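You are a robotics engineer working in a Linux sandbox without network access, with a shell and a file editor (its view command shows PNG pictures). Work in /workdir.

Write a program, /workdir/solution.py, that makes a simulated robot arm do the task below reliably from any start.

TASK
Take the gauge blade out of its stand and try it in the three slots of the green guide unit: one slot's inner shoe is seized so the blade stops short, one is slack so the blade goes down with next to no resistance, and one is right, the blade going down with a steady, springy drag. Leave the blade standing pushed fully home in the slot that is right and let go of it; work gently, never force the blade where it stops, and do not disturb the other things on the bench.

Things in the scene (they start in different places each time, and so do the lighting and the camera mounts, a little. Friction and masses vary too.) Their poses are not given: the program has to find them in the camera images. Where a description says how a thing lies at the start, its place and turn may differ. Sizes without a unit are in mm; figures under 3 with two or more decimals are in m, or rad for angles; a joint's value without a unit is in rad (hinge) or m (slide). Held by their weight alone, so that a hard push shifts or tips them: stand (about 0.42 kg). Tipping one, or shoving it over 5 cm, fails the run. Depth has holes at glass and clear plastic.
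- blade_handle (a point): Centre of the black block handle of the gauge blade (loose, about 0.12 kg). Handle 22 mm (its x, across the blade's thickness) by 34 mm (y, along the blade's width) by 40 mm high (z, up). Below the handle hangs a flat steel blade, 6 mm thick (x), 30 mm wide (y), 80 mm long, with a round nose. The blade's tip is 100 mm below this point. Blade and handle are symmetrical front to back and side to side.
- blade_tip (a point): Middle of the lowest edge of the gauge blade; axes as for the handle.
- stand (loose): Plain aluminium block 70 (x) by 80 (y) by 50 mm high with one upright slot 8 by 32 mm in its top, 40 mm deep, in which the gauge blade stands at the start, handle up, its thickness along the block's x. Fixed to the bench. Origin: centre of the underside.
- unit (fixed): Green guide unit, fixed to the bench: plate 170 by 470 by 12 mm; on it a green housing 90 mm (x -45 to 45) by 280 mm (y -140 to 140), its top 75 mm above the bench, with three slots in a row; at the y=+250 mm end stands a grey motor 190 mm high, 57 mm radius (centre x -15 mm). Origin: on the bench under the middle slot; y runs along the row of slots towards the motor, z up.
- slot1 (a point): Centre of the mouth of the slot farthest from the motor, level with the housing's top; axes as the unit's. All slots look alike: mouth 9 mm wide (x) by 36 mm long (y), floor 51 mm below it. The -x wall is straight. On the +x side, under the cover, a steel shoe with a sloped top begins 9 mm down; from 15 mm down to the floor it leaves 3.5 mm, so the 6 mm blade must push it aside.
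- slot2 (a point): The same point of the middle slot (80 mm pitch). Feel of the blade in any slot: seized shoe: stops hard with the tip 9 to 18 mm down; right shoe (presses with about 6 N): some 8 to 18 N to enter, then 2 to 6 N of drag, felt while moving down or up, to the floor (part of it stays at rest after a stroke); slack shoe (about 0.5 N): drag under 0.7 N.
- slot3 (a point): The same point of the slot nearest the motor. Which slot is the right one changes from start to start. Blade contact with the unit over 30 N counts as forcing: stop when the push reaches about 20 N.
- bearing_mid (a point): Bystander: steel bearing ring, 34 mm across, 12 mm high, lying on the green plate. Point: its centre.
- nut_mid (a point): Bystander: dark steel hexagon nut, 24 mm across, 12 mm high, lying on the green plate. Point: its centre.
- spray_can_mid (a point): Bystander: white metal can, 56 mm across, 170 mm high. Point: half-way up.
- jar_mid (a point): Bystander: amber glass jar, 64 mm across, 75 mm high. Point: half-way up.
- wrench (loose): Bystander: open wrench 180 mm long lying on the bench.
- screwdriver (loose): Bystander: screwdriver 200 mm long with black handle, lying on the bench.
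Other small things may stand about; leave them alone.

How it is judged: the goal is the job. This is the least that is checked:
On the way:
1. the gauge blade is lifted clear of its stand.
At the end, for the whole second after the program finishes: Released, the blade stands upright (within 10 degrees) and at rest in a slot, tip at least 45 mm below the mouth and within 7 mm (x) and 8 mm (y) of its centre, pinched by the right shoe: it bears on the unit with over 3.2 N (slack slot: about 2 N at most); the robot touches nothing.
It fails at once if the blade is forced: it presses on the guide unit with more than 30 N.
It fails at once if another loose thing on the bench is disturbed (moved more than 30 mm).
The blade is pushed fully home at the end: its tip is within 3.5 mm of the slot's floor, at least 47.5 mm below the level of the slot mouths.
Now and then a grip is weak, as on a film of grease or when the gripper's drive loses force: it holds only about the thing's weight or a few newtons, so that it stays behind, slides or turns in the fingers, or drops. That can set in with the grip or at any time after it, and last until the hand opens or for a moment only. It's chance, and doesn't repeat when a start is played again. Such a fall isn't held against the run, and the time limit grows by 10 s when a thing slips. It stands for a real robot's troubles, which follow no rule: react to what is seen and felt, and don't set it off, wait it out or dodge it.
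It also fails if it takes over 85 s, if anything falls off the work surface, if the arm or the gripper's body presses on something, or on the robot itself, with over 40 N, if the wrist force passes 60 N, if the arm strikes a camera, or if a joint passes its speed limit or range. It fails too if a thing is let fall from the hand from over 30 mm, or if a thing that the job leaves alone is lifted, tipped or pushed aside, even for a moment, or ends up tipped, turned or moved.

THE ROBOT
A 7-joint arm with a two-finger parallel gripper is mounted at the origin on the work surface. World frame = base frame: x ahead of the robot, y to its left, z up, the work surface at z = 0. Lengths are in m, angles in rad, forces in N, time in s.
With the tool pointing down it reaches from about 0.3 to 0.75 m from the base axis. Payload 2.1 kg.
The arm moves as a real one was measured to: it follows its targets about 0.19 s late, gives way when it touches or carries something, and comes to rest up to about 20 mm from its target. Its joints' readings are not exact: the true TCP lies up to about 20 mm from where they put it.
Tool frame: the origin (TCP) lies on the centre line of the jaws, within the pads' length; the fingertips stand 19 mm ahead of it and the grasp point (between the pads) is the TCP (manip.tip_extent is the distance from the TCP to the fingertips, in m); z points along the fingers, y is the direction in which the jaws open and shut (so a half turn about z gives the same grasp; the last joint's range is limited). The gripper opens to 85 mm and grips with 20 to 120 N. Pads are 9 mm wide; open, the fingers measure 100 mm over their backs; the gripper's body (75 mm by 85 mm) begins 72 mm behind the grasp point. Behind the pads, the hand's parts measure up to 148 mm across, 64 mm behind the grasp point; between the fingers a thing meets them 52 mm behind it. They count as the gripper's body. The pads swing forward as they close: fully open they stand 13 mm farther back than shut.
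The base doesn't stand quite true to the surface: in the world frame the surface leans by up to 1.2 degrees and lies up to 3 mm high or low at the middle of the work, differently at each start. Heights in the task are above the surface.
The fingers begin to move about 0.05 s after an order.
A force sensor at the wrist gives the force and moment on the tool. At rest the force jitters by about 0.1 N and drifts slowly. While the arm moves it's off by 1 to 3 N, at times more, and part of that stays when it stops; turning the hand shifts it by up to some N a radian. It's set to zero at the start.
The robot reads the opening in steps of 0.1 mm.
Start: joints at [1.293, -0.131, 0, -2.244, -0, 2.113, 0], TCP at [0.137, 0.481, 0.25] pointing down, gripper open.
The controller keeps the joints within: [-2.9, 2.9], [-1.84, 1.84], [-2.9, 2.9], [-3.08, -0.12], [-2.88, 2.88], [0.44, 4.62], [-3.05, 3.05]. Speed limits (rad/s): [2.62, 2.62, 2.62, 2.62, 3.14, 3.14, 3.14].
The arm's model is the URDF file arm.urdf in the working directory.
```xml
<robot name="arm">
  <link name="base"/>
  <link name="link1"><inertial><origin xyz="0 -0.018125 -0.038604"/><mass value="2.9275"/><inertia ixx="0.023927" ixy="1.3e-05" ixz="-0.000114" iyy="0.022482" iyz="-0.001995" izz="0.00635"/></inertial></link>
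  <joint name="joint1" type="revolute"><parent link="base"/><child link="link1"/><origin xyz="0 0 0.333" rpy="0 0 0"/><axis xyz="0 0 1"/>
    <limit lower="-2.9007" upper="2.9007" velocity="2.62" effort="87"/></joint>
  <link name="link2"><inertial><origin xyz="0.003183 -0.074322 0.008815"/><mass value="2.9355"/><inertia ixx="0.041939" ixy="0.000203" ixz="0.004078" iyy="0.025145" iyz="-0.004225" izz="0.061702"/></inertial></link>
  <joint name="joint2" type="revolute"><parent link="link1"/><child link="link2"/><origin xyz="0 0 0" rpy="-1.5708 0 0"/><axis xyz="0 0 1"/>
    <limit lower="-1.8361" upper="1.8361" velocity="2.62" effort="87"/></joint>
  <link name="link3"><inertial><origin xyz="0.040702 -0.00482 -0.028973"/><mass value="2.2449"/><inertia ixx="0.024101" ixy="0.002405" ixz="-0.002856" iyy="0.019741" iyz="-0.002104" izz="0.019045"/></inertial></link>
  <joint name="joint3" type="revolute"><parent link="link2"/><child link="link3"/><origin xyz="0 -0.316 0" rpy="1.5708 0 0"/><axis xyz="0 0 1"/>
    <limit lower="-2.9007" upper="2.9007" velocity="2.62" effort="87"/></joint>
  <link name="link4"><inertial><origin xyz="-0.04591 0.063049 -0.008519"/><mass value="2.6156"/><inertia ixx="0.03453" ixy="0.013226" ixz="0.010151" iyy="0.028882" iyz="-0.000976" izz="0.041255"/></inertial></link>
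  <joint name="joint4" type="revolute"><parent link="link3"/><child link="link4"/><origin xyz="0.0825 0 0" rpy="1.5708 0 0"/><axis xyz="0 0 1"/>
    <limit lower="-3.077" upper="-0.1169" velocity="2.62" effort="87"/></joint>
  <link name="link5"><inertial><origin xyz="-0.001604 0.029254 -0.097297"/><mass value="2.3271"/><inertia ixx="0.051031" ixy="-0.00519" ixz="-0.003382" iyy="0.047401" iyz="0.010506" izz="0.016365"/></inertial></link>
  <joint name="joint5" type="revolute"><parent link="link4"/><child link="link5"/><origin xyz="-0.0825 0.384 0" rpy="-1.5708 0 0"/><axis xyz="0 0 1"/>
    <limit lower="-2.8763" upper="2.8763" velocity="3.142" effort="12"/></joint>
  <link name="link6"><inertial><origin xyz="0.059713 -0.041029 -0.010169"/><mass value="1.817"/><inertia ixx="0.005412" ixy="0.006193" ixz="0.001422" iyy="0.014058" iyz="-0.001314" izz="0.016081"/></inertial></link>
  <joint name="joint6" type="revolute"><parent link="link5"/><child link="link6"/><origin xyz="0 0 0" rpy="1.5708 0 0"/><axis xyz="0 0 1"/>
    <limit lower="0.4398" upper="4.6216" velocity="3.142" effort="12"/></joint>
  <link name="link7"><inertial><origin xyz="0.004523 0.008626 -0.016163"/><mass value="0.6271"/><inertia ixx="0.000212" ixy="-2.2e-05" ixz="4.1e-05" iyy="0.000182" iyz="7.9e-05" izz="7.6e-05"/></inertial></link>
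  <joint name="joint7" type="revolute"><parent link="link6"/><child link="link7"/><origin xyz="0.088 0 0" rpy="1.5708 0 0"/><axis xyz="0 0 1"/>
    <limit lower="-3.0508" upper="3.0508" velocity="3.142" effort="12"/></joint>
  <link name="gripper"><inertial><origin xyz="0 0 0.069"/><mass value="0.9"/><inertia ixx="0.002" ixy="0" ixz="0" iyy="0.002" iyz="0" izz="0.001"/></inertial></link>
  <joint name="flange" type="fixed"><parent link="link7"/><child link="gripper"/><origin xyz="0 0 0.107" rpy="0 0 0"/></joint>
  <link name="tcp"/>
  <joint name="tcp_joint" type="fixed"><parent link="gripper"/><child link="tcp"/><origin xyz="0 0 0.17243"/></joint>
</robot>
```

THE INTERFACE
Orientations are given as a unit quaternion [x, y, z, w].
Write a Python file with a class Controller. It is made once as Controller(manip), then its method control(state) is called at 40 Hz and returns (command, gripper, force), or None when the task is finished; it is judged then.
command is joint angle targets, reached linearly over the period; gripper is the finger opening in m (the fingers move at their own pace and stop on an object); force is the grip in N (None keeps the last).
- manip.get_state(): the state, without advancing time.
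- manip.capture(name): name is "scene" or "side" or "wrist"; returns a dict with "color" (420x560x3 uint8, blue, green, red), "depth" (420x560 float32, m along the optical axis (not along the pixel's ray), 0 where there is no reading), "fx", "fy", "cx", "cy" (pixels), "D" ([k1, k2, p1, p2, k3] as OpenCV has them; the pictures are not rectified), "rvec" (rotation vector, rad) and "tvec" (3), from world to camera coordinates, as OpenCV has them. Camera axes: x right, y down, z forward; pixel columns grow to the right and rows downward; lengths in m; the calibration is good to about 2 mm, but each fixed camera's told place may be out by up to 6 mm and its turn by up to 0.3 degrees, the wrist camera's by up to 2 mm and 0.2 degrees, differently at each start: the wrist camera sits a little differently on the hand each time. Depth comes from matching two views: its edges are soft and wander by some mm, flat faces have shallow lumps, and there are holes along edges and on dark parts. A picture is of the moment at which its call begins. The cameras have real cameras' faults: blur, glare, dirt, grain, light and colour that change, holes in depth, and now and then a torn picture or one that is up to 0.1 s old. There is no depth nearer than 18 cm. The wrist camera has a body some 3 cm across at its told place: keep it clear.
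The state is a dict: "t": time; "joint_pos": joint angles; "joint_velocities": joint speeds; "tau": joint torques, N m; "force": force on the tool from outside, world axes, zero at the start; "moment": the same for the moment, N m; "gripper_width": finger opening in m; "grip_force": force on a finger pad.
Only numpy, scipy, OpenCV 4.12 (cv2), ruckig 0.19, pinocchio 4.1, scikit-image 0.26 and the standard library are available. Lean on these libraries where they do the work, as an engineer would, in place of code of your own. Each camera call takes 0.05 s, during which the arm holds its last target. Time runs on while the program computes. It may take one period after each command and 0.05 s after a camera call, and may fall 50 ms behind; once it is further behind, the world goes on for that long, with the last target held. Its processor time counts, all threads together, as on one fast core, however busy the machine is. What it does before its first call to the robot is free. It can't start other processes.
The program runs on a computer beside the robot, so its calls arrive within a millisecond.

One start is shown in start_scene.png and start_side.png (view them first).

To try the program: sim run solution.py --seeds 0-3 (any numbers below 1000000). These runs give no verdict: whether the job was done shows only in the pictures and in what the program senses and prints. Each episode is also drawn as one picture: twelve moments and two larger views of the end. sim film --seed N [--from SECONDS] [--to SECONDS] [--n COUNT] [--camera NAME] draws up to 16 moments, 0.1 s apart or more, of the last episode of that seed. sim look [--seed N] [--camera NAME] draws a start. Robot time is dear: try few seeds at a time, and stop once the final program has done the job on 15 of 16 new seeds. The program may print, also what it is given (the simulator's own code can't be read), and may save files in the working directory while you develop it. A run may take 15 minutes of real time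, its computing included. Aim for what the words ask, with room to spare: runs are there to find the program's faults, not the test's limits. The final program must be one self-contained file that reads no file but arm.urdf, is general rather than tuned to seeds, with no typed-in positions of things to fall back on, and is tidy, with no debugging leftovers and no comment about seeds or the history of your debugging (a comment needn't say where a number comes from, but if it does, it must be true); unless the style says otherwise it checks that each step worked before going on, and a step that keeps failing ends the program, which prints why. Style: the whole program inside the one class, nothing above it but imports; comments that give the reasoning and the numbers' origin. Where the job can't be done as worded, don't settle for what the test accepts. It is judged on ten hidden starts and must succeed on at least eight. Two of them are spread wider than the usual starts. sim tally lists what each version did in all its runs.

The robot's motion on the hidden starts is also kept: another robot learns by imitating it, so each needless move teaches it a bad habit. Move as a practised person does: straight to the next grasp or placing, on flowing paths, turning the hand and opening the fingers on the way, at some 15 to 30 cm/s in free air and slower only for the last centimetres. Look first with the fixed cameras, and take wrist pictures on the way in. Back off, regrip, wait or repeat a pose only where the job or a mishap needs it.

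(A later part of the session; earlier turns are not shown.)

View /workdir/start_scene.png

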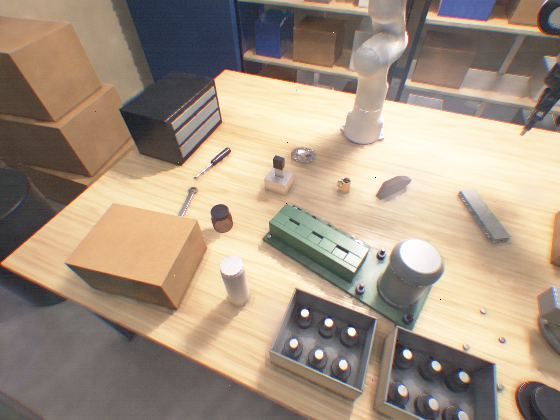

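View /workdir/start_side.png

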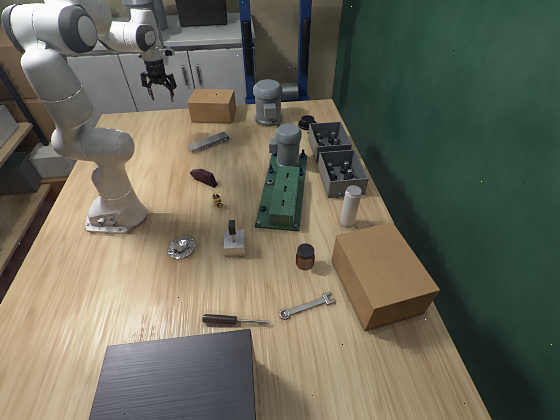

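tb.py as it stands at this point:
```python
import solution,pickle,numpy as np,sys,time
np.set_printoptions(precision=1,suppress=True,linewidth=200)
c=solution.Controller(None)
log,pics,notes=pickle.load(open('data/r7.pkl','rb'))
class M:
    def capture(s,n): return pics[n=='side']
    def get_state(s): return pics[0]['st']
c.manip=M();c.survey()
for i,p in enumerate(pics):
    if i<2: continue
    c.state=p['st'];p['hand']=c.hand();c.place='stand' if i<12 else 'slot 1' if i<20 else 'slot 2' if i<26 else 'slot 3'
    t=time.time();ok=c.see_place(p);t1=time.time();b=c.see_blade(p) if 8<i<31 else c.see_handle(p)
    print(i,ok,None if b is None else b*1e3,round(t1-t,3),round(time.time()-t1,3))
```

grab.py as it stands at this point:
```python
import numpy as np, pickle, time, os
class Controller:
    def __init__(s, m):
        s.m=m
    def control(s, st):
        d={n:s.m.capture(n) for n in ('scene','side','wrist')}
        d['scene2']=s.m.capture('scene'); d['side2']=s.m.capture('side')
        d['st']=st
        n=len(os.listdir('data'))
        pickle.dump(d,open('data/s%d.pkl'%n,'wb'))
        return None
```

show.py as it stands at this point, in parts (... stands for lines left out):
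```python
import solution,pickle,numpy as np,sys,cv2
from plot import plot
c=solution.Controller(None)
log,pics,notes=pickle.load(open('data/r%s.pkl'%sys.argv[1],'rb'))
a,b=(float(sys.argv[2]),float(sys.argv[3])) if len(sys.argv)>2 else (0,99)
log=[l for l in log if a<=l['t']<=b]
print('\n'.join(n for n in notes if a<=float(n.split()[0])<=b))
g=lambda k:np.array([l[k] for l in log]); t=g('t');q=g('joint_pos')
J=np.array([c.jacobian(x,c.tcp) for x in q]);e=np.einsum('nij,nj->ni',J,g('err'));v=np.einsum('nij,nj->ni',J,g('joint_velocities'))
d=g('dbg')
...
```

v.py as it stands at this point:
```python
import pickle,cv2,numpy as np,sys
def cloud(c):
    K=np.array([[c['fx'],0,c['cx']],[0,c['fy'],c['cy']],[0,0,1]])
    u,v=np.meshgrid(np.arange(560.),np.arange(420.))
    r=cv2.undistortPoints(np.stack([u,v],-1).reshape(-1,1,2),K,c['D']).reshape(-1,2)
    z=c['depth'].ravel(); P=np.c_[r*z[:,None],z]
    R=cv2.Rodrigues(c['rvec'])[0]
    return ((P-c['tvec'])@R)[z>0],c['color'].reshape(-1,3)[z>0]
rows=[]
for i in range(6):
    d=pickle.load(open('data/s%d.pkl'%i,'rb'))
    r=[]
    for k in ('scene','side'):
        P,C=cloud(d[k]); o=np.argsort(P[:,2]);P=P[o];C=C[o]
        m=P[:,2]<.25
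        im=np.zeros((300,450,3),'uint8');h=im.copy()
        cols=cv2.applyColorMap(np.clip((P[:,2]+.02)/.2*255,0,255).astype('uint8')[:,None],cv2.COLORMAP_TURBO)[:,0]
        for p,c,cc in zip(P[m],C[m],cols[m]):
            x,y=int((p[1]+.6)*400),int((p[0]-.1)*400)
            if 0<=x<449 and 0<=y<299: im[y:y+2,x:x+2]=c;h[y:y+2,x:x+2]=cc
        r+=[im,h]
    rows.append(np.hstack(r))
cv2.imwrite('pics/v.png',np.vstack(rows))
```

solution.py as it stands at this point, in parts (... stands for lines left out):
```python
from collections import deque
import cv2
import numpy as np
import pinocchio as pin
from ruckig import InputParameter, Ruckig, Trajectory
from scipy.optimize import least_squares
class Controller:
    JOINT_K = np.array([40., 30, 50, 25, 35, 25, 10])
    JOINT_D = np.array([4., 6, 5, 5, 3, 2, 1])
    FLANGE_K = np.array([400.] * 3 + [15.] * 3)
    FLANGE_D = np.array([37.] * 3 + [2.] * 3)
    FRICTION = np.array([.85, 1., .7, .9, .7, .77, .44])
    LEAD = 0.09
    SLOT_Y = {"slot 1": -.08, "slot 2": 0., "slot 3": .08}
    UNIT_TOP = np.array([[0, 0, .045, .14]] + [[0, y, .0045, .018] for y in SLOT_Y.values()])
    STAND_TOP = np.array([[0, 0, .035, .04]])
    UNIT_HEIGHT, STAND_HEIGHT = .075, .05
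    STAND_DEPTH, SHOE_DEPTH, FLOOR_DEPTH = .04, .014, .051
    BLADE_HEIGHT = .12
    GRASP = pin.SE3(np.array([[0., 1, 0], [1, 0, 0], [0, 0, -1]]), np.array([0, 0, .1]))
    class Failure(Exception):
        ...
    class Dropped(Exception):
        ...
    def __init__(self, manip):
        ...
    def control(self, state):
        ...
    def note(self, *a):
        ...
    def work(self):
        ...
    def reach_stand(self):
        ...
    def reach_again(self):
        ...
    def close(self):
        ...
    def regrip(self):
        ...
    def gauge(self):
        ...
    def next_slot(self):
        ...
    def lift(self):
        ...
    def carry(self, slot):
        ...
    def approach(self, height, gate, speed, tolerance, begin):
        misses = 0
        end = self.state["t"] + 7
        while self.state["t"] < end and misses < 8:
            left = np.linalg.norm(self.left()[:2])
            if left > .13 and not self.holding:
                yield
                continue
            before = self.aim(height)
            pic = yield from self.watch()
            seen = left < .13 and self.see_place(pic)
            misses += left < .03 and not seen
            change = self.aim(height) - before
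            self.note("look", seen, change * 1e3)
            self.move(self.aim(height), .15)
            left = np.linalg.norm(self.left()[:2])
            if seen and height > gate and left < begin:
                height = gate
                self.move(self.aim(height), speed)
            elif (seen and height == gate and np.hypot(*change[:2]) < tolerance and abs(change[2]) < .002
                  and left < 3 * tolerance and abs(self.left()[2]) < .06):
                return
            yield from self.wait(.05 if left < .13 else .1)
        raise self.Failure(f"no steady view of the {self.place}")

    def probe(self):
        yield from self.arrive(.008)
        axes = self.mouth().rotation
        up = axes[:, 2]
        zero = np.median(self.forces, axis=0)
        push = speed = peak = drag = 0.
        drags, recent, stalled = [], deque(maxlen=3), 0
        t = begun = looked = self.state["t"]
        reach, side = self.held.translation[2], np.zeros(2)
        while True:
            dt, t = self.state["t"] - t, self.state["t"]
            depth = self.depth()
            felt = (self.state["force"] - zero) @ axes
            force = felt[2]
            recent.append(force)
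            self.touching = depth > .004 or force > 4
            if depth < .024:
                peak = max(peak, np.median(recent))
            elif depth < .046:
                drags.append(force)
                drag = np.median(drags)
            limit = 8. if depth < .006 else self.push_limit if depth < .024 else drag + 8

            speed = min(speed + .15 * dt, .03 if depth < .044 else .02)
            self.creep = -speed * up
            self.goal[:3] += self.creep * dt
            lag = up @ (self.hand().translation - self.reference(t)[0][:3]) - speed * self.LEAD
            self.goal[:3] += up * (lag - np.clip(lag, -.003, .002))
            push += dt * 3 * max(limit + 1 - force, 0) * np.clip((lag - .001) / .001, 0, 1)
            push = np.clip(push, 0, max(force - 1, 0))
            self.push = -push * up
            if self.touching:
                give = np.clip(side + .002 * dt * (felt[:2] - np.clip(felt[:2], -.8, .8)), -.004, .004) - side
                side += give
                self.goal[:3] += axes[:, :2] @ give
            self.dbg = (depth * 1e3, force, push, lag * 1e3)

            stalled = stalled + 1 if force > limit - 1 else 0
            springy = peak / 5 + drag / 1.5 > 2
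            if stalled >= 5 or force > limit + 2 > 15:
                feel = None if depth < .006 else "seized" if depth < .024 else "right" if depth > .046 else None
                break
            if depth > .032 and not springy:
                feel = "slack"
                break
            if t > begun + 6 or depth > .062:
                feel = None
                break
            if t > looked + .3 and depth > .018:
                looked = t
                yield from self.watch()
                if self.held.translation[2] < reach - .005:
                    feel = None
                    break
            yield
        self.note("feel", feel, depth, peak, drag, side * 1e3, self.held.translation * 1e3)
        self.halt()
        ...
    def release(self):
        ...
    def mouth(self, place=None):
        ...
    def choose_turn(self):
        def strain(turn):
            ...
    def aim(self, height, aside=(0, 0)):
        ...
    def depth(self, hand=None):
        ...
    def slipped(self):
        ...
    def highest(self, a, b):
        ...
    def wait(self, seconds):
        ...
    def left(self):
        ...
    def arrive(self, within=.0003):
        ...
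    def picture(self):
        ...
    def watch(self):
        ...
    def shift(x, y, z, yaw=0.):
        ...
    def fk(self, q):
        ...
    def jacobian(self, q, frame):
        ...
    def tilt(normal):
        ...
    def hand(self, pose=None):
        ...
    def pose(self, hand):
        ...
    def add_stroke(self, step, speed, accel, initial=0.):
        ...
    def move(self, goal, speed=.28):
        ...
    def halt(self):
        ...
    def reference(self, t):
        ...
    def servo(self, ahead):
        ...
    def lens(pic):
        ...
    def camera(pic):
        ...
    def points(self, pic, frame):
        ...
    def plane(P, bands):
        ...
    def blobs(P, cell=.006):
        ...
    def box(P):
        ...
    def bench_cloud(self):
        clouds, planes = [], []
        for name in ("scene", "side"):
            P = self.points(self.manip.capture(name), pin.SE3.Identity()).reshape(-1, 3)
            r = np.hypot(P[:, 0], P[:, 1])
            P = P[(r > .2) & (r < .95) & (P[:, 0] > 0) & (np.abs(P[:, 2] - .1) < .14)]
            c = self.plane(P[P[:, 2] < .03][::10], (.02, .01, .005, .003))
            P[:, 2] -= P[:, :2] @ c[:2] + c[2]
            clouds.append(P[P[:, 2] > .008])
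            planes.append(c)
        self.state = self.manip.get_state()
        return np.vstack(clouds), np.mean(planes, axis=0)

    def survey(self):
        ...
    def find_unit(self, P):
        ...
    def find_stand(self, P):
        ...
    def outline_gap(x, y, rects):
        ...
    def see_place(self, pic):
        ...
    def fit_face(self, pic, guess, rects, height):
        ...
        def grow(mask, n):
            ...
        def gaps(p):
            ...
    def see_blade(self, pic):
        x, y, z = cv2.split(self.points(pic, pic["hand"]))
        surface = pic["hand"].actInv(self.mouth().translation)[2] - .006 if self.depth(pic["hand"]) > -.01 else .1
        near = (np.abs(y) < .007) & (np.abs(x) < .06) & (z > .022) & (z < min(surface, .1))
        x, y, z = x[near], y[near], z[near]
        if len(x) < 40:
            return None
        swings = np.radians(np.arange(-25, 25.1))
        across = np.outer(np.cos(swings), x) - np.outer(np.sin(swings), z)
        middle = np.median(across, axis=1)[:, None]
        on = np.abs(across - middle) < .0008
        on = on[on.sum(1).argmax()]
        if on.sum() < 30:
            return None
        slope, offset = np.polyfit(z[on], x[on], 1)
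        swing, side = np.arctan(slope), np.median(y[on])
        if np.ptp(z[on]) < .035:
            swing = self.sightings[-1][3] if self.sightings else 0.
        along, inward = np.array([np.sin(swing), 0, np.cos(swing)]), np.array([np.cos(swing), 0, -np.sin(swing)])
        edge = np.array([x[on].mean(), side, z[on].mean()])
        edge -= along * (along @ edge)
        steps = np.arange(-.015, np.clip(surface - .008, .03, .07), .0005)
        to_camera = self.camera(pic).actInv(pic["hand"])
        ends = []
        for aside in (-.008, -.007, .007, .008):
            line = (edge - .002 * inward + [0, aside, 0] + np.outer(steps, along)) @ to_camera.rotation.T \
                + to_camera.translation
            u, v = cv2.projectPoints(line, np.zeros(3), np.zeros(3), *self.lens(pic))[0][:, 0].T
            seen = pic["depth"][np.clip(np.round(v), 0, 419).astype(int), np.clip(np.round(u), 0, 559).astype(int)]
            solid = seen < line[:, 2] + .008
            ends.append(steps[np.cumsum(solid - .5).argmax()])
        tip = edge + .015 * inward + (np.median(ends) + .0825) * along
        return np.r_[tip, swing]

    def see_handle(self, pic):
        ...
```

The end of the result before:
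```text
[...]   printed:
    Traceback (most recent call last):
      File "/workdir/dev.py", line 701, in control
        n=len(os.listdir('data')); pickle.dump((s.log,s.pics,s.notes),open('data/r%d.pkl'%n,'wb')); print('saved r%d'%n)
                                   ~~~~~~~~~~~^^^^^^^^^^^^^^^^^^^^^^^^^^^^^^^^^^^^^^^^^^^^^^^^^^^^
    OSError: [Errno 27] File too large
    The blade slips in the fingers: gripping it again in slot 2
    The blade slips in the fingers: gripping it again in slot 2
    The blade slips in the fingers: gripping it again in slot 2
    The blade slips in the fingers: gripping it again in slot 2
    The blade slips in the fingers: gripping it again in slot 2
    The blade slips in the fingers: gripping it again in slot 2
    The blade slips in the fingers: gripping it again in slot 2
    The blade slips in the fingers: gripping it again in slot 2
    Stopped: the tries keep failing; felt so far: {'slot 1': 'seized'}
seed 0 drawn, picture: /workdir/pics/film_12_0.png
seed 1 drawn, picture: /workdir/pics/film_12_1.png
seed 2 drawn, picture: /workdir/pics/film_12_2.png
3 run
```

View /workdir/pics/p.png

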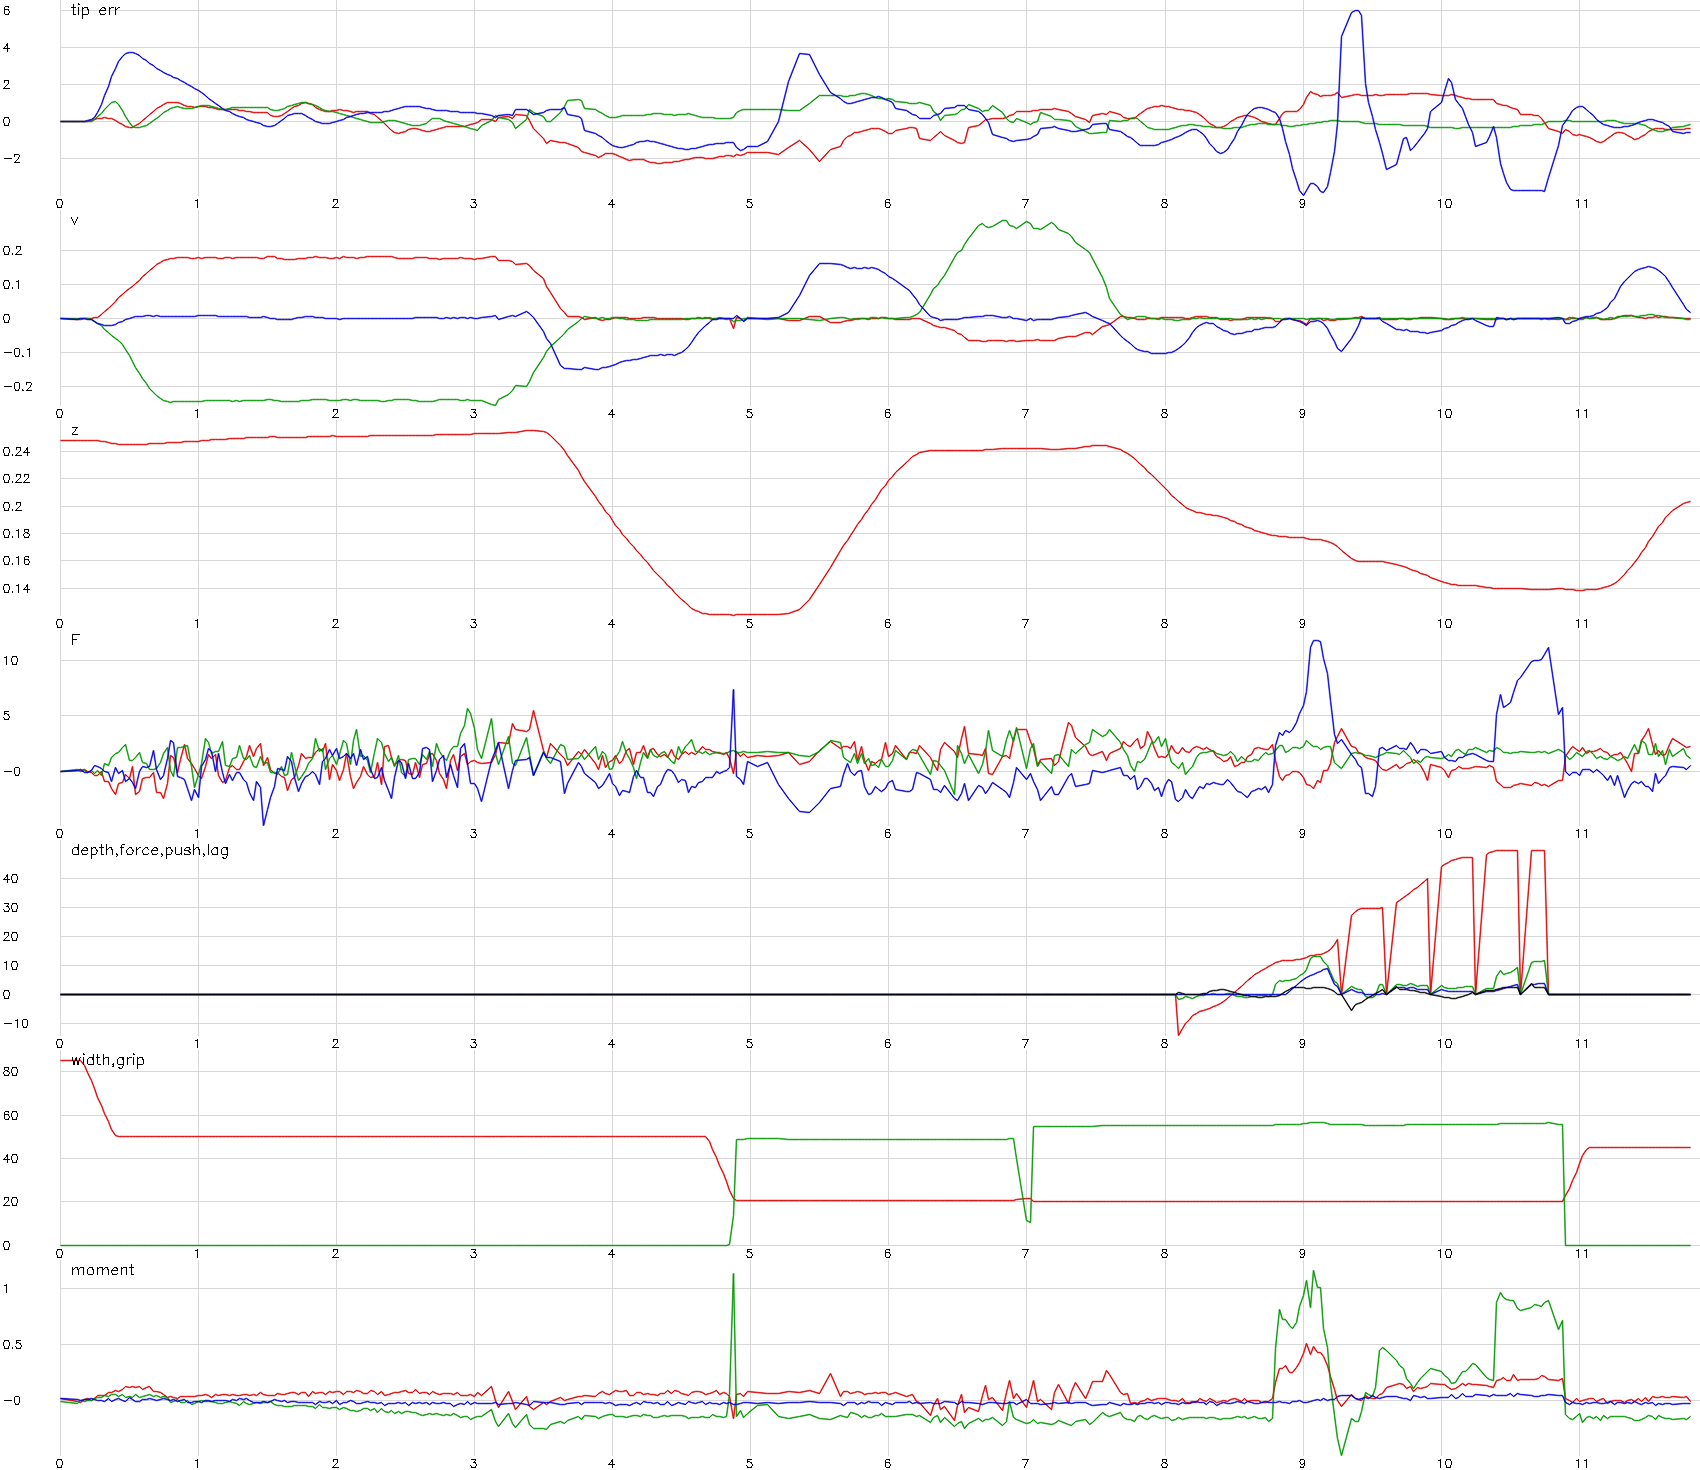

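```bash
cd /workdir; python - <<'E'
s=open('wrap.txt').read()
s=s.replace("pickle.dump((s.log,s.pics,s.notes)","pickle.dump((s.log,[dict(p,color=cv2.imencode('.jpg',p['color'])[1],depth=cv2.imencode('.png',np.clip(p['depth']*2e4,0,65535).astype('uint16'))[1]) for p in s.pics],s.notes)")
s=s.replace("n=len(os.listdir('data'))","n=len(os.listdir('data'))")
open('wrap.txt','w').write(s)
E
cat > ld.py <<'E'
import pickle,cv2,numpy as np
def load(n):
    log,pics,notes=pickle.load(open('data/r%s.pkl'%n,'rb'))
    for p in pics:
        if p['color'].ndim<3: p['color']=cv2.imdecode(p['color'],1);p['depth']=cv2.imdecode(p['depth'],-1).astype('float32')/2e4
    return log,pics,notes
E
sed -i "s/^log,pics,notes=.*/from ld import load; log,pics,notes=load(sys.argv[1])/" show.py
cat > tb.py <<'E'
import solution,numpy as np,sys
from ld import load
np.set_printoptions(precision=1,suppress=True,linewidth=200)
c=solution.Controller(None)
log,pics,notes=load(sys.argv[1])
class M:
    def capture(s,n): return pics[n=='side']
    def get_state(s): return pics[0]['st']
c.manip=M();c.survey();c.place=sys.argv[2]
for i,p in enumerate(pics):
    if i<2 or not float(sys.argv[3])<p['st']['t']<float(sys.argv[4]): continue
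    c.state=p['st'];p['hand']=c.hand()
    ok=c.see_place(p);b=c.see_blade(p)
    print(i,p['st']['t'],ok,None if b is None else b*1e3,'mouth',c.mouth().translation*1e3,'tip',None if b is None else c.mouth().actInv(c.hand()*b[:3])*1e3,'axis',c.mouth().rotation.T@c.hand().rotation[:,2]*1e3,p['st']['force'])
E
python tb.py 8 'slot 1' 6.5 12; sim film --seed 2 --from 9 --to 13.5 --n 16 --camera wrist
```

```text
21 6.575 False [ -2.8   1.1 103.    1.3] mouth [589.3  59.6  79.1] tip [ 136.9 -228.5   58.5] axis [  28.5  -18.2 -999.4] [ 1.6  1.5 -2.6]
22 6.75 True [ -3.3   0.9 102.  -10.7] mouth [605.3  50.6  77.6] tip [  95.1 -183.4   55.7] axis [ -14.2    0.7 -999.9] [-0.3  1.8 -1.1]
23 6.925 True [ -2.9   0.6 104.   -0.5] mouth [606.4  52.3  79.2] tip [  71.9 -140.6   54.7] axis [ -19.5    1.8 -999.8] [3.7 4.  0.3]
24 7.1 True [ -1.    0.4 111.   13.8] mouth [607.1  53.5  80.6] tip [  48.1 -100.3   47.3] axis [ -25.7    2.6 -999.7] [ 1.1  0.9 -2.7]
25 7.225 True [ -1.    0.4 106.   16.1] mouth [607.6  54.3  81.5] tip [ 31.6 -69.6  52.2] axis [ -30.4    3.6 -999.5] [ 0.9  1.5 -2.1]
26 7.35 True [ -1.1   0.6 108.5  16.2] mouth [608.2  55.1  82.3] tip [ 16.7 -41.7  50.5] axis [ -30.5    2.7 -999.5] [ 3.1  1.6 -1.3]
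27 7.475 True [ -1.1   0.4 106.5  17.1] mouth [608.6  55.9  82.9] tip [  6.2 -18.8  54.2] axis [ -19.     1.8 -999.8] [1.4 3.8 0. ]
28 7.6 True [ -1.    0.4 106.5  17.2] mouth [608.8  56.3  83.3] tip [ 0.1 -5.  53.8] axis [   -4.6     1.7 -1000. ] [1.6 3.8 0.1]
29 9.275 True [ -0.8   0.2 106.   21.2] mouth [606.9  57.7  83.1] tip [ -0.2  -1.7 -21.2] axis [  -0.7   15.4 -999.9] [3.8 0.3 2.8]
30 9.6 True [  0.6   0.3 103.1  49.1] mouth [606.8  57.5  83.1] tip [ -0.1  -2.6 -27.1] axis [  -2.5   14.8 -999.9] [0.1 1.7 1.8]
31 9.925 True [ -2.4   0.4 107.    0. ] mouth [606.5  57.8  83.1] tip [ -0.3   0.2 -42. ] axis [  -3.1   14.3 -999.9] [0.7 1.2 1.6]
32 10.25 True [ -2.8   0.3 105.5   0. ] mouth [606.6  58.1  83.1] tip [ -0.3   0.3 -46.7] axis [  -2.6   14.7 -999.9] [0.4 2.1 1.5]
33 10.575 True [ -2.8   0.5 107.5   0. ] mouth [606.3  57.8  82.9] tip [ -0.3   0.8 -50.9] axis [  -0.2   15.2 -999.9] [-1.1  1.8  8.5]
34 10.775 True [ -3.    0.4 105.    0. ] mouth [606.2  57.9  82.9] tip [ -0.2   0.8 -48.4] axis [  -0.1   15.3 -999.9] [-1.4  1.6 11.2]
35 11.675 True [ 6.8  0.  67.5  0. ] mouth [607.6  57.4  83.2] tip [ 1.3 -7.4 46.1] axis [    2.2     2.7 -1000. ] [2.9 1.3 0.4]
picture: /workdir/pics/part_0_2.png
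```

View /workdir/pics/part_0_2.png

```bash
cd /workdir; python show.py 8 6 12 | grep -v fit
```

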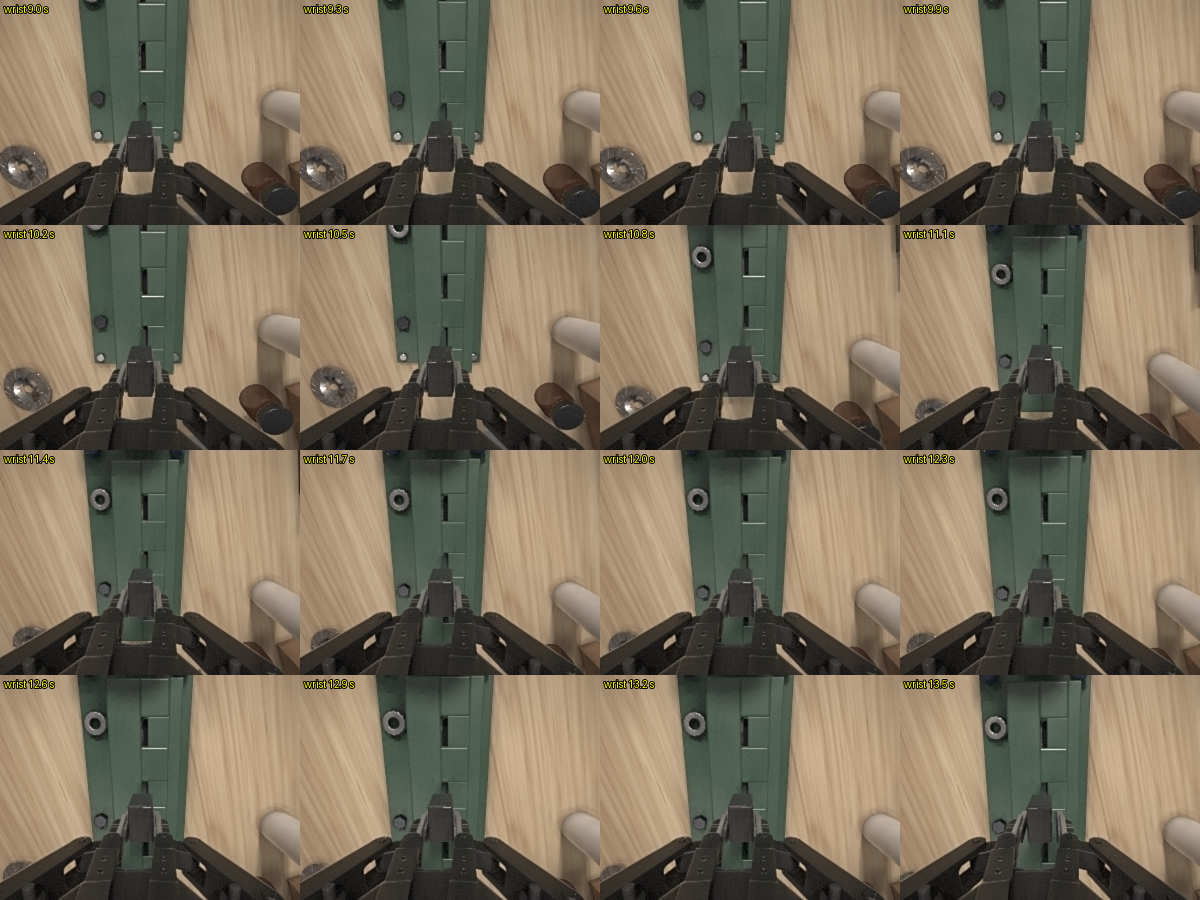

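```text
6.10 blade [ -3.311   1.185 103.72  -10.96 ]
6.10 look False [ 0.001 -0.    -0.     0.     0.     0.   ]
6.28 blade [ -2.771   1.216 100.996  -1.404]
6.28 look False [ 0.072  0.048 -0.001  0.     0.     0.   ]
6.45 blade [ -2.883   1.102 103.486  -5.209]
6.45 look False [ 0.011  0.043 -0.     0.     0.     0.   ]
6.62 blade [ -2.758   1.116 103.004   1.315]
6.62 look False [-0.038  0.126  0.     0.     0.     0.   ]
6.80 blade [ -3.313   0.865 101.97  -10.684]
6.80 look False [-0.043 -0.104  0.001  0.     0.     0.   ]
6.97 blade [ -2.893   0.599 103.998  -0.538]
6.97 look False [-0.232  0.052  0.003  0.     0.     0.   ]
7.15 blade [ -1.042   0.403 111.025  13.758]
7.15 look True [ -3.41   10.111   7.071 -18.486 -34.083  16.656]
7.28 blade [ -1.02    0.387 106.03   16.074]
7.28 look True [ 0.73   2.206 -4.127  2.055 -0.692 -2.752]
7.40 blade [ -1.062   0.576 108.532  16.231]
7.40 look True [ 0.015 -1.2    0.763 17.137 -4.534 -0.001]
7.53 blade [ -1.081   0.378 106.534  17.081]
7.53 look True [ 0.35   0.614  0.6    1.972 -0.533 -1.8  ]
7.65 blade [ -1.001   0.435 106.533  17.181]
7.65 look True [ 0.214  0.143  0.388  2.044 -0.375  0.106]
9.32 blade [ -0.798   0.199 106.041  21.24 ]
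9.65 blade [  0.609   0.276 103.094  49.104]
9.97 blade [  0.705   0.303 103.09   49.104]
10.30 blade [  0.527   0.282 102.598  49.104]
10.62 blade [  0.69    0.481 105.093  49.104]
10.75 feel right 0.04982 13.2 3.111 [-3.652 -0.185] [  0.69    0.303 106.03 ]
10.82 blade [  0.393   0.417 102.104  49.104]
11.72 top [-0.     0.001  0.069]
```

```bash
cd /workdir; cat > ed.py <<'E'
s=open('solution.py').read()
def R(a,b):
    global s
    assert s.count(a)==1,(s.count(a),a)
    s=s.replace(a,b)
def B(a,b,new):
    global s
    i=s.index(a);j=s.index(b,i);s=s[:i]+new+s[j:]
def W(): open('solution.py','w').write(s); open('dev.py','w').write(s+open('wrap.txt').read())
E
python - <<'E'
exec(open('ed.py').read())
B("        swings = np.radians","        along, inward","""        swing = np.arctan2(-self.held.rotation[0, 2], -self.held.rotation[2, 2])
        free = surface > .075
        swings = np.radians(np.arange(-25, 25.1, .5)) if free else np.array([swing])
        across = np.outer(np.cos(swings), x) - np.outer(np.sin(swings), z)
        on = np.abs(across - np.median(across, axis=1)[:, None]) < .0008
        on = on[on.sum(1).argmax()]
        if on.sum() < 30:
            return None
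        side = np.median(y[on])
        on &= np.abs(y - side) < .002
        if free:
            swing = np.arctan(np.polyfit(z[on], x[on], 1)[0])
""")
R("if self.depth(pic[\"hand\"]) > -.01 else .1","if self.depth(pic[\"hand\"]) > -.01 else .1")
R("(z < min(surface, .1))","(z < min(surface, .09))")
R("""            P = self.points(self.manip.capture(name), pin.SE3.Identity()).reshape(-1, 3)
""","""            pic = self.manip.capture(name)
            step = cv2.morphologyEx(cv2.medianBlur(pic["depth"], 3), cv2.MORPH_GRADIENT, np.ones((2, 2), np.uint8))
            P = self.points(pic, pin.SE3.Identity())[step < .015]
""")
R("abs(self.left()[2]) < .06)","abs(self.left()[2]) < (.022 if self.holding else .065))")
R("""            if depth < .024:
                peak = max(peak, np.median(recent))
            elif depth < .046:""","""            if .008 < depth < .024:
                peak = max(peak, np.median(recent))
            elif .024 < depth < .046:""")
R("np.clip(lag, -.003, .002)","np.clip(lag, -.0015, .002)")
R("""            springy = peak / 5 + drag / 1.5 > 2
""","""            passed = "right" if peak / 5 + drag / 1.5 > 2 else "slack"
""")
R("""else "right" if depth > .046""","""else passed if depth > .045""")
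R("depth > .032 and not springy","depth > .032 and peak < 5 and passed == \"slack\"")
R("t = begun = looked = self.state[\"t\"]","t = begun = self.state[\"t\"]\n        looks = [.04, .028]")
R("""            if t > looked + .3 and depth > .018:
                looked = t
""","""            if looks and depth > looks[-1] and push < 4:
                looks.pop()
""")
W()
E
cat > ts.py <<'E'
import solution,pickle,numpy as np,glob
from ld import load
np.set_printoptions(precision=3,suppress=True)
for i in range(6):
    d=pickle.load(open('data/s%d.pkl'%i,'rb'))
    for sfx in ('','2'):
        class M:
            def capture(s,n): return d[n+sfx]
            def get_state(s): return d['st']
        c=solution.Controller(M());c.survey();c.goal=np.zeros(6)
        print(i,*[(x.translation,np.arctan2(x.rotation[1,0],x.rotation[0,0]).round(2)) for x in (c.unit,c.stand)],c.highest(c.stand.translation[:2],c.mouth('slot 1').translation[:2]))
E
python ts.py; python tb.py 8 'slot 1' 5 12 | cut -c1-60
```

```text
0 (array([0.489, 0.018, 0.084]), np.float64(-0.3)) (array([ 0.439, -0.287,  0.055]), np.float64(2.84)) 0.07705582
0 (array([0.489, 0.016, 0.084]), np.float64(-0.28)) (array([ 0.441, -0.287,  0.055]), np.float64(2.76)) 0.07719103
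1 (array([ 0.518, -0.035,  0.075]), np.float64(-0.23)) (array([ 0.534, -0.369,  0.044]), np.float64(-0.1)) 0.076763935
1 (array([ 0.518, -0.035,  0.075]), np.float64(-0.23)) (array([ 0.533, -0.37 ,  0.044]), np.float64(-0.03)) 0.07730162
2 (array([0.611, 0.178, 0.072]), np.float64(0.26)) (array([ 0.532, -0.402,  0.049]), np.float64(2.93)) 0.07636742
2 (array([0.611, 0.179, 0.072]), np.float64(0.28)) (array([ 0.533, -0.402,  0.049]), np.float64(3.0)) 0.07681633
3 (array([0.469, 0.117, 0.067]), np.float64(0.05)) (array([ 0.426, -0.195,  0.04 ]), np.float64(2.76)) 0.077315815
3 (array([0.471, 0.117, 0.067]), np.float64(0.05)) (array([ 0.425, -0.195,  0.04 ]), np.float64(2.81)) 0.076867156
4 (array([0.612, 0.137, 0.079]), np.float64(-0.24)) (array([ 0.66 , -0.232,  0.054]), np.float64(0.21)) 0.0775494
4 (array([0.612, 0.137, 0.079]), np.float64(-0.26)) (array([ 0.66 , -0.231,  0.054]), np.float64(0.16)) 0.07843207
5 (array([0.574, 0.062, 0.08 ]), np.float64(-0.12)) (array([ 0.577, -0.286,  0.049]), np.float64(0.05)) 0.07769338
5 (array([0.574, 0.061, 0.08 ]), np.float64(-0.12)) (array([ 0.578, -0.287,  0.049]), np.float64(0.03)) 0.07710243
10 5.05 False None mouth [592.1  59.9  79.1] tip None axis [
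11 5.125 False None mouth [592.1  59.9  79.1] tip None axis 
12 5.2 False None mouth [592.1  59.9  79.1] tip None axis [ 
13 5.275 False None mouth [592.1  59.9  79.1] tip None axis 
14 5.35 False None mouth [592.1  59.9  79.1] tip None axis [
15 5.425 False [ -2.8   1.4 100.5  -0. ] mouth [592.1  59.9 
16 5.5 False [ -3.    1.1 101.8  -0. ] mouth [592.1  59.9  7
17 5.575 False [ -2.9   0.9 102.   -0. ] mouth [592.1  59.9 
18 6.05 False [ -3.    1.  101.   -3.2] mouth [592.1  59.9  
19 6.225 False [ -2.9   1.3 101.   -1.9] mouth [592.1  59.9 
20 6.4 False [ -3.    1.1 103.2  -5.7] mouth [592.1  59.9  7
21 6.575 False [ -2.7   1.  102.5   3.7] mouth [592.1  59.9 
22 6.75 True [ -3.1   0.8 101.   -3.9] mouth [605.3  50.6  7
23 6.925 True [ -2.9   0.5 100.5  -0.1] mouth [606.4  52.3  
24 7.1 True [ -0.9   0.3 110.5  18.4] mouth [607.1  53.5  80
25 7.225 True [ -0.9   0.3 106.8  19.8] mouth [607.6  54.3  
26 7.35 True [ -1.    0.6 108.   18.2] mouth [608.2  55.1  8
27 7.475 True [ -1.2   0.4 106.   16.8] mouth [608.6  55.9  
28 7.6 True [ -0.9   0.4 106.   19.6] mouth [608.8  56.3  83
29 9.275 True [ -1.5   0.3 107.   10. ] mouth [606.9  57.7  
30 9.6 True [ -2.1   0.4 110.   -0. ] mouth [606.8  57.5  83
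31 9.925 True [ -1.8   0.6 108.8  -0. ] mouth [606.5  57.8  
32 10.25 True [ -2.2   0.4 107.5  -0. ] mouth [606.6  58.1  
33 10.575 True [ -2.1   0.9 110.   -0. ] mouth [606.3  57.8 
34 10.775 True [ -2.1   0.7 108.   -0. ] mouth [606.2  57.9 
35 11.675 True [   1.    -0.6   73.1 -381.2] mouth [607.6  5
```

```bash
cd /workdir; sim run dev.py --seeds 2,5,6,7,8,9 2>&1 | grep -v drawn
```

```text
seed 2: ran (15.62 s, 0.12 s of it while the program computed)
  peaks (forces smoothed over 0.04 s; joint_speed as a share of its limit): {'wrist_N': 19.36, 'joint_speed': 0.37}
  printed:
    The blade stands home in slot 2 {'slot 1': 'seized', 'slot 2': 'right'}
    saved r13
    8.95 feel seized 0.01513 19.37 0 [-2.559  0.   ] [ -3.781   1.036 101.231]
    13.07 feel right 0.05163 15.07 3.469 [-2.917  0.008] [ -3.49    0.885 101.231]
    14.07 top [-0.    -0.     0.069]
seed 5: ran (18.64 s, 0.22 s of it while the program computed)
  peaks (forces smoothed over 0.04 s; joint_speed as a share of its limit): {'wrist_N': 12.05, 'joint_speed': 0.36}
  printed:
    The blade slips in the fingers: gripping it again in slot 1
    The blade stands home in slot 2 {'slot 1': 'slack', 'slot 2': 'right'}
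    saved r14
    8.85 feel slack 0.03204 0.6107 -0.3252 [-0.001  0.064] [ -3.47    1.066 100.   ]
    9.38 regrip
    16.02 feel right 0.05377 13.71 3.571 [-2.009 -0.419] [  0.963   0.759 104.25 ]
    17.02 top [-0.     0.001  0.069]
seed 6: ran (14.27 s, 0.09 s of it while the program computed)
  peaks (forces smoothed over 0.04 s; joint_speed as a share of its limit): {'wrist_N': 18.6, 'joint_speed': 0.37}
  printed:
    The blade stands home in slot 2 {'slot 1': 'seized', 'slot 2': 'right'}
    saved r12
    7.80 feel seized 0.01419 19.16 0 [-2.009  0.   ] [ -2.793   0.242 100.   ]
    11.75 feel right 0.05075 12.5 2.38 [-2.509 -0.877] [ -3.053   0.637 100.   ]
    12.75 top [-0.001  0.001  0.069]
seed 7: ran (20.06 s, 0.21 s of it while the program computed)
  peaks (forces smoothed over 0.04 s; joint_speed as a share of its limit): {'wrist_N': 19.63, 'joint_speed': 0.39}
  printed:
    The blade slips in the fingers: gripping it again in slot 1
    The blade stands home in slot 3 {'slot 1': 'seized', 'slot 2': 'slack', 'slot 3': 'right'}
    saved r15
    8.30 feel seized 0.01448 19.08 0 [-2.394  0.041] [ -2.83    1.082 100.   ]
    8.82 regrip
    13.35 feel slack 0.03213 1.326 0.2029 [ 0.015 -0.111] [ -0.128   1.16  100.   ]
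    17.45 feel right 0.05032 15.39 3.808 [-2.385 -1.91 ] [ -0.276   1.039 100.   ]
    18.45 top [-0.     0.     0.069]
seed 8: ran (19.33 s, 0.18 s of it while the program computed)
  peaks (forces smoothed over 0.04 s; joint_speed as a share of its limit): {'wrist_N': 18.87, 'joint_speed': 0.36}
  printed:
    The blade slips in the fingers: gripping it again in stand
    The blade has left the fingers.
    The blade stands home in slot 2 {'slot 1': 'seized', 'slot 2': 'right'}
    saved r17
    5.53 regrip
    5.67 dropped
    12.55 feel seized 0.01516 19.62 0 [-2.077 -0.008] [ -2.876   0.727 100.   ]
    16.73 feel right 0.05165 15.46 3.829 [-3.328 -0.767] [ -2.887   0.889 100.   ]
    17.75 top [-0.001  0.     0.069]
seed 9: ran (13.16 s, 0.08 s of it while the program computed)
  peaks (forces smoothed over 0.04 s; joint_speed as a share of its limit): {'wrist_N': 13.87, 'joint_speed': 0.37}
  printed:
    The blade stands home in slot 1 {'slot 1': 'right'}
    saved r16
    10.65 feel right 0.05089 14.8 3.571 [-2.166 -0.063] [ -2.774   0.134 100.   ]
    11.65 top [-0.    -0.     0.069]
6 run
```

```bash
cd /workdir; python show.py 14 8.5 11.5 | grep -v 'fit\|look'; cp pics/p.png pics/p1.png; echo; python show.py 15 8 10.5 | grep -v 'fit\|look';cp pics/p.png pics/p2.png; echo; python show.py 17 4 10 | grep -v 'fit\|look'; python -c "
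import cv2,numpy as np
cv2.imwrite('pics/p3.png',np.vstack([cv2.imread('pics/'+f)[np.r_[420:840,1050:1260]] for f in ('p1.png','p2.png','p.png')]))"
```

View /workdir/pics/p3.png

```text
8.80 blade [ -3.29    1.066 102.5    -0.   ]
8.85 feel slack 0.03204 0.6107 -0.3252 [-0.001  0.064] [ -3.47    1.066 100.   ]
8.93 blade [ -3.53    0.515 101.     -0.   ]
9.00 blade [ -3.415   0.794 102.     -0.   ]
9.07 blade [ -3.434   0.899 102.     -0.   ]
9.15 blade [ -3.389   0.908 103.     -0.   ]
9.22 blade [ -3.437   0.757 101.25   -0.   ]
9.30 blade [ -3.507   0.987 101.     -0.   ]
9.38 blade [ -3.296   1.215 111.26    2.835]
9.38 regrip
9.45 blade [ -3.753   0.834 102.975  -7.418]

8.30 feel seized 0.01448 19.08 0 [-2.394  0.041] [ -2.83    1.082 100.   ]
8.38 blade [-2.869  1.395 98.265  4.853]
8.45 blade [ -2.538   1.172 103.022   7.426]
8.53 blade [-2.3    1.338 98.54  13.628]
8.60 blade [-2.468  1.135 99.782 10.65 ]
8.68 blade [-2.305  1.126 98.044 14.62 ]
8.75 blade [ -2.486   1.175 100.286  11.845]
8.82 blade [ -2.884   1.27  109.756   1.944]
8.82 regrip
8.90 blade [ -2.79    1.086 100.771   6.683]

5.08 blade [ -3.645   0.774 102.25   -0.   ]
5.15 blade [-3.67   0.961 99.5   -0.   ]
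5.22 blade [ -3.635   0.735 100.75   -0.   ]
5.30 blade [ -3.553   0.986 101.5    -0.   ]
5.38 blade [ -3.512   1.051 102.75   -0.   ]
5.45 blade [ -3.548   0.757 106.75   -0.   ]
5.53 blade [ -3.951   1.268 114.     -0.   ]
5.53 regrip
5.60 blade [ -1.719   0.636 119.013  53.592]
5.67 dropped
8.32 blade [-3.065  0.948 99.    -0.   ]
8.40 blade [-2.96   0.799 98.5   -0.   ]
8.47 blade [ -2.864   0.711 100.5    -0.   ]
8.55 blade [-2.914  1.02  99.5   -0.   ]
8.62 blade [-3.141  0.828 98.    -0.   ]
8.70 blade [ -2.839   0.716 100.5    -0.   ]
8.78 blade [-2.987  0.993 98.5   -0.   ]
8.85 blade [-2.819  0.833 99.255  1.704]
8.93 blade [-2.823  0.865 98.507  2.441]
9.00 blade [-2.822  0.646 99.    -0.   ]
9.18 blade [-2.813  0.577 98.505  1.819]
9.35 blade [-2.657  0.937 97.757  2.575]
9.53 blade [-2.904  0.84  98.503  0.966]
9.70 blade [ -3.12    0.708 101.49   -3.492]
9.88 blade [ -2.777   0.685 100.255   1.628]
```

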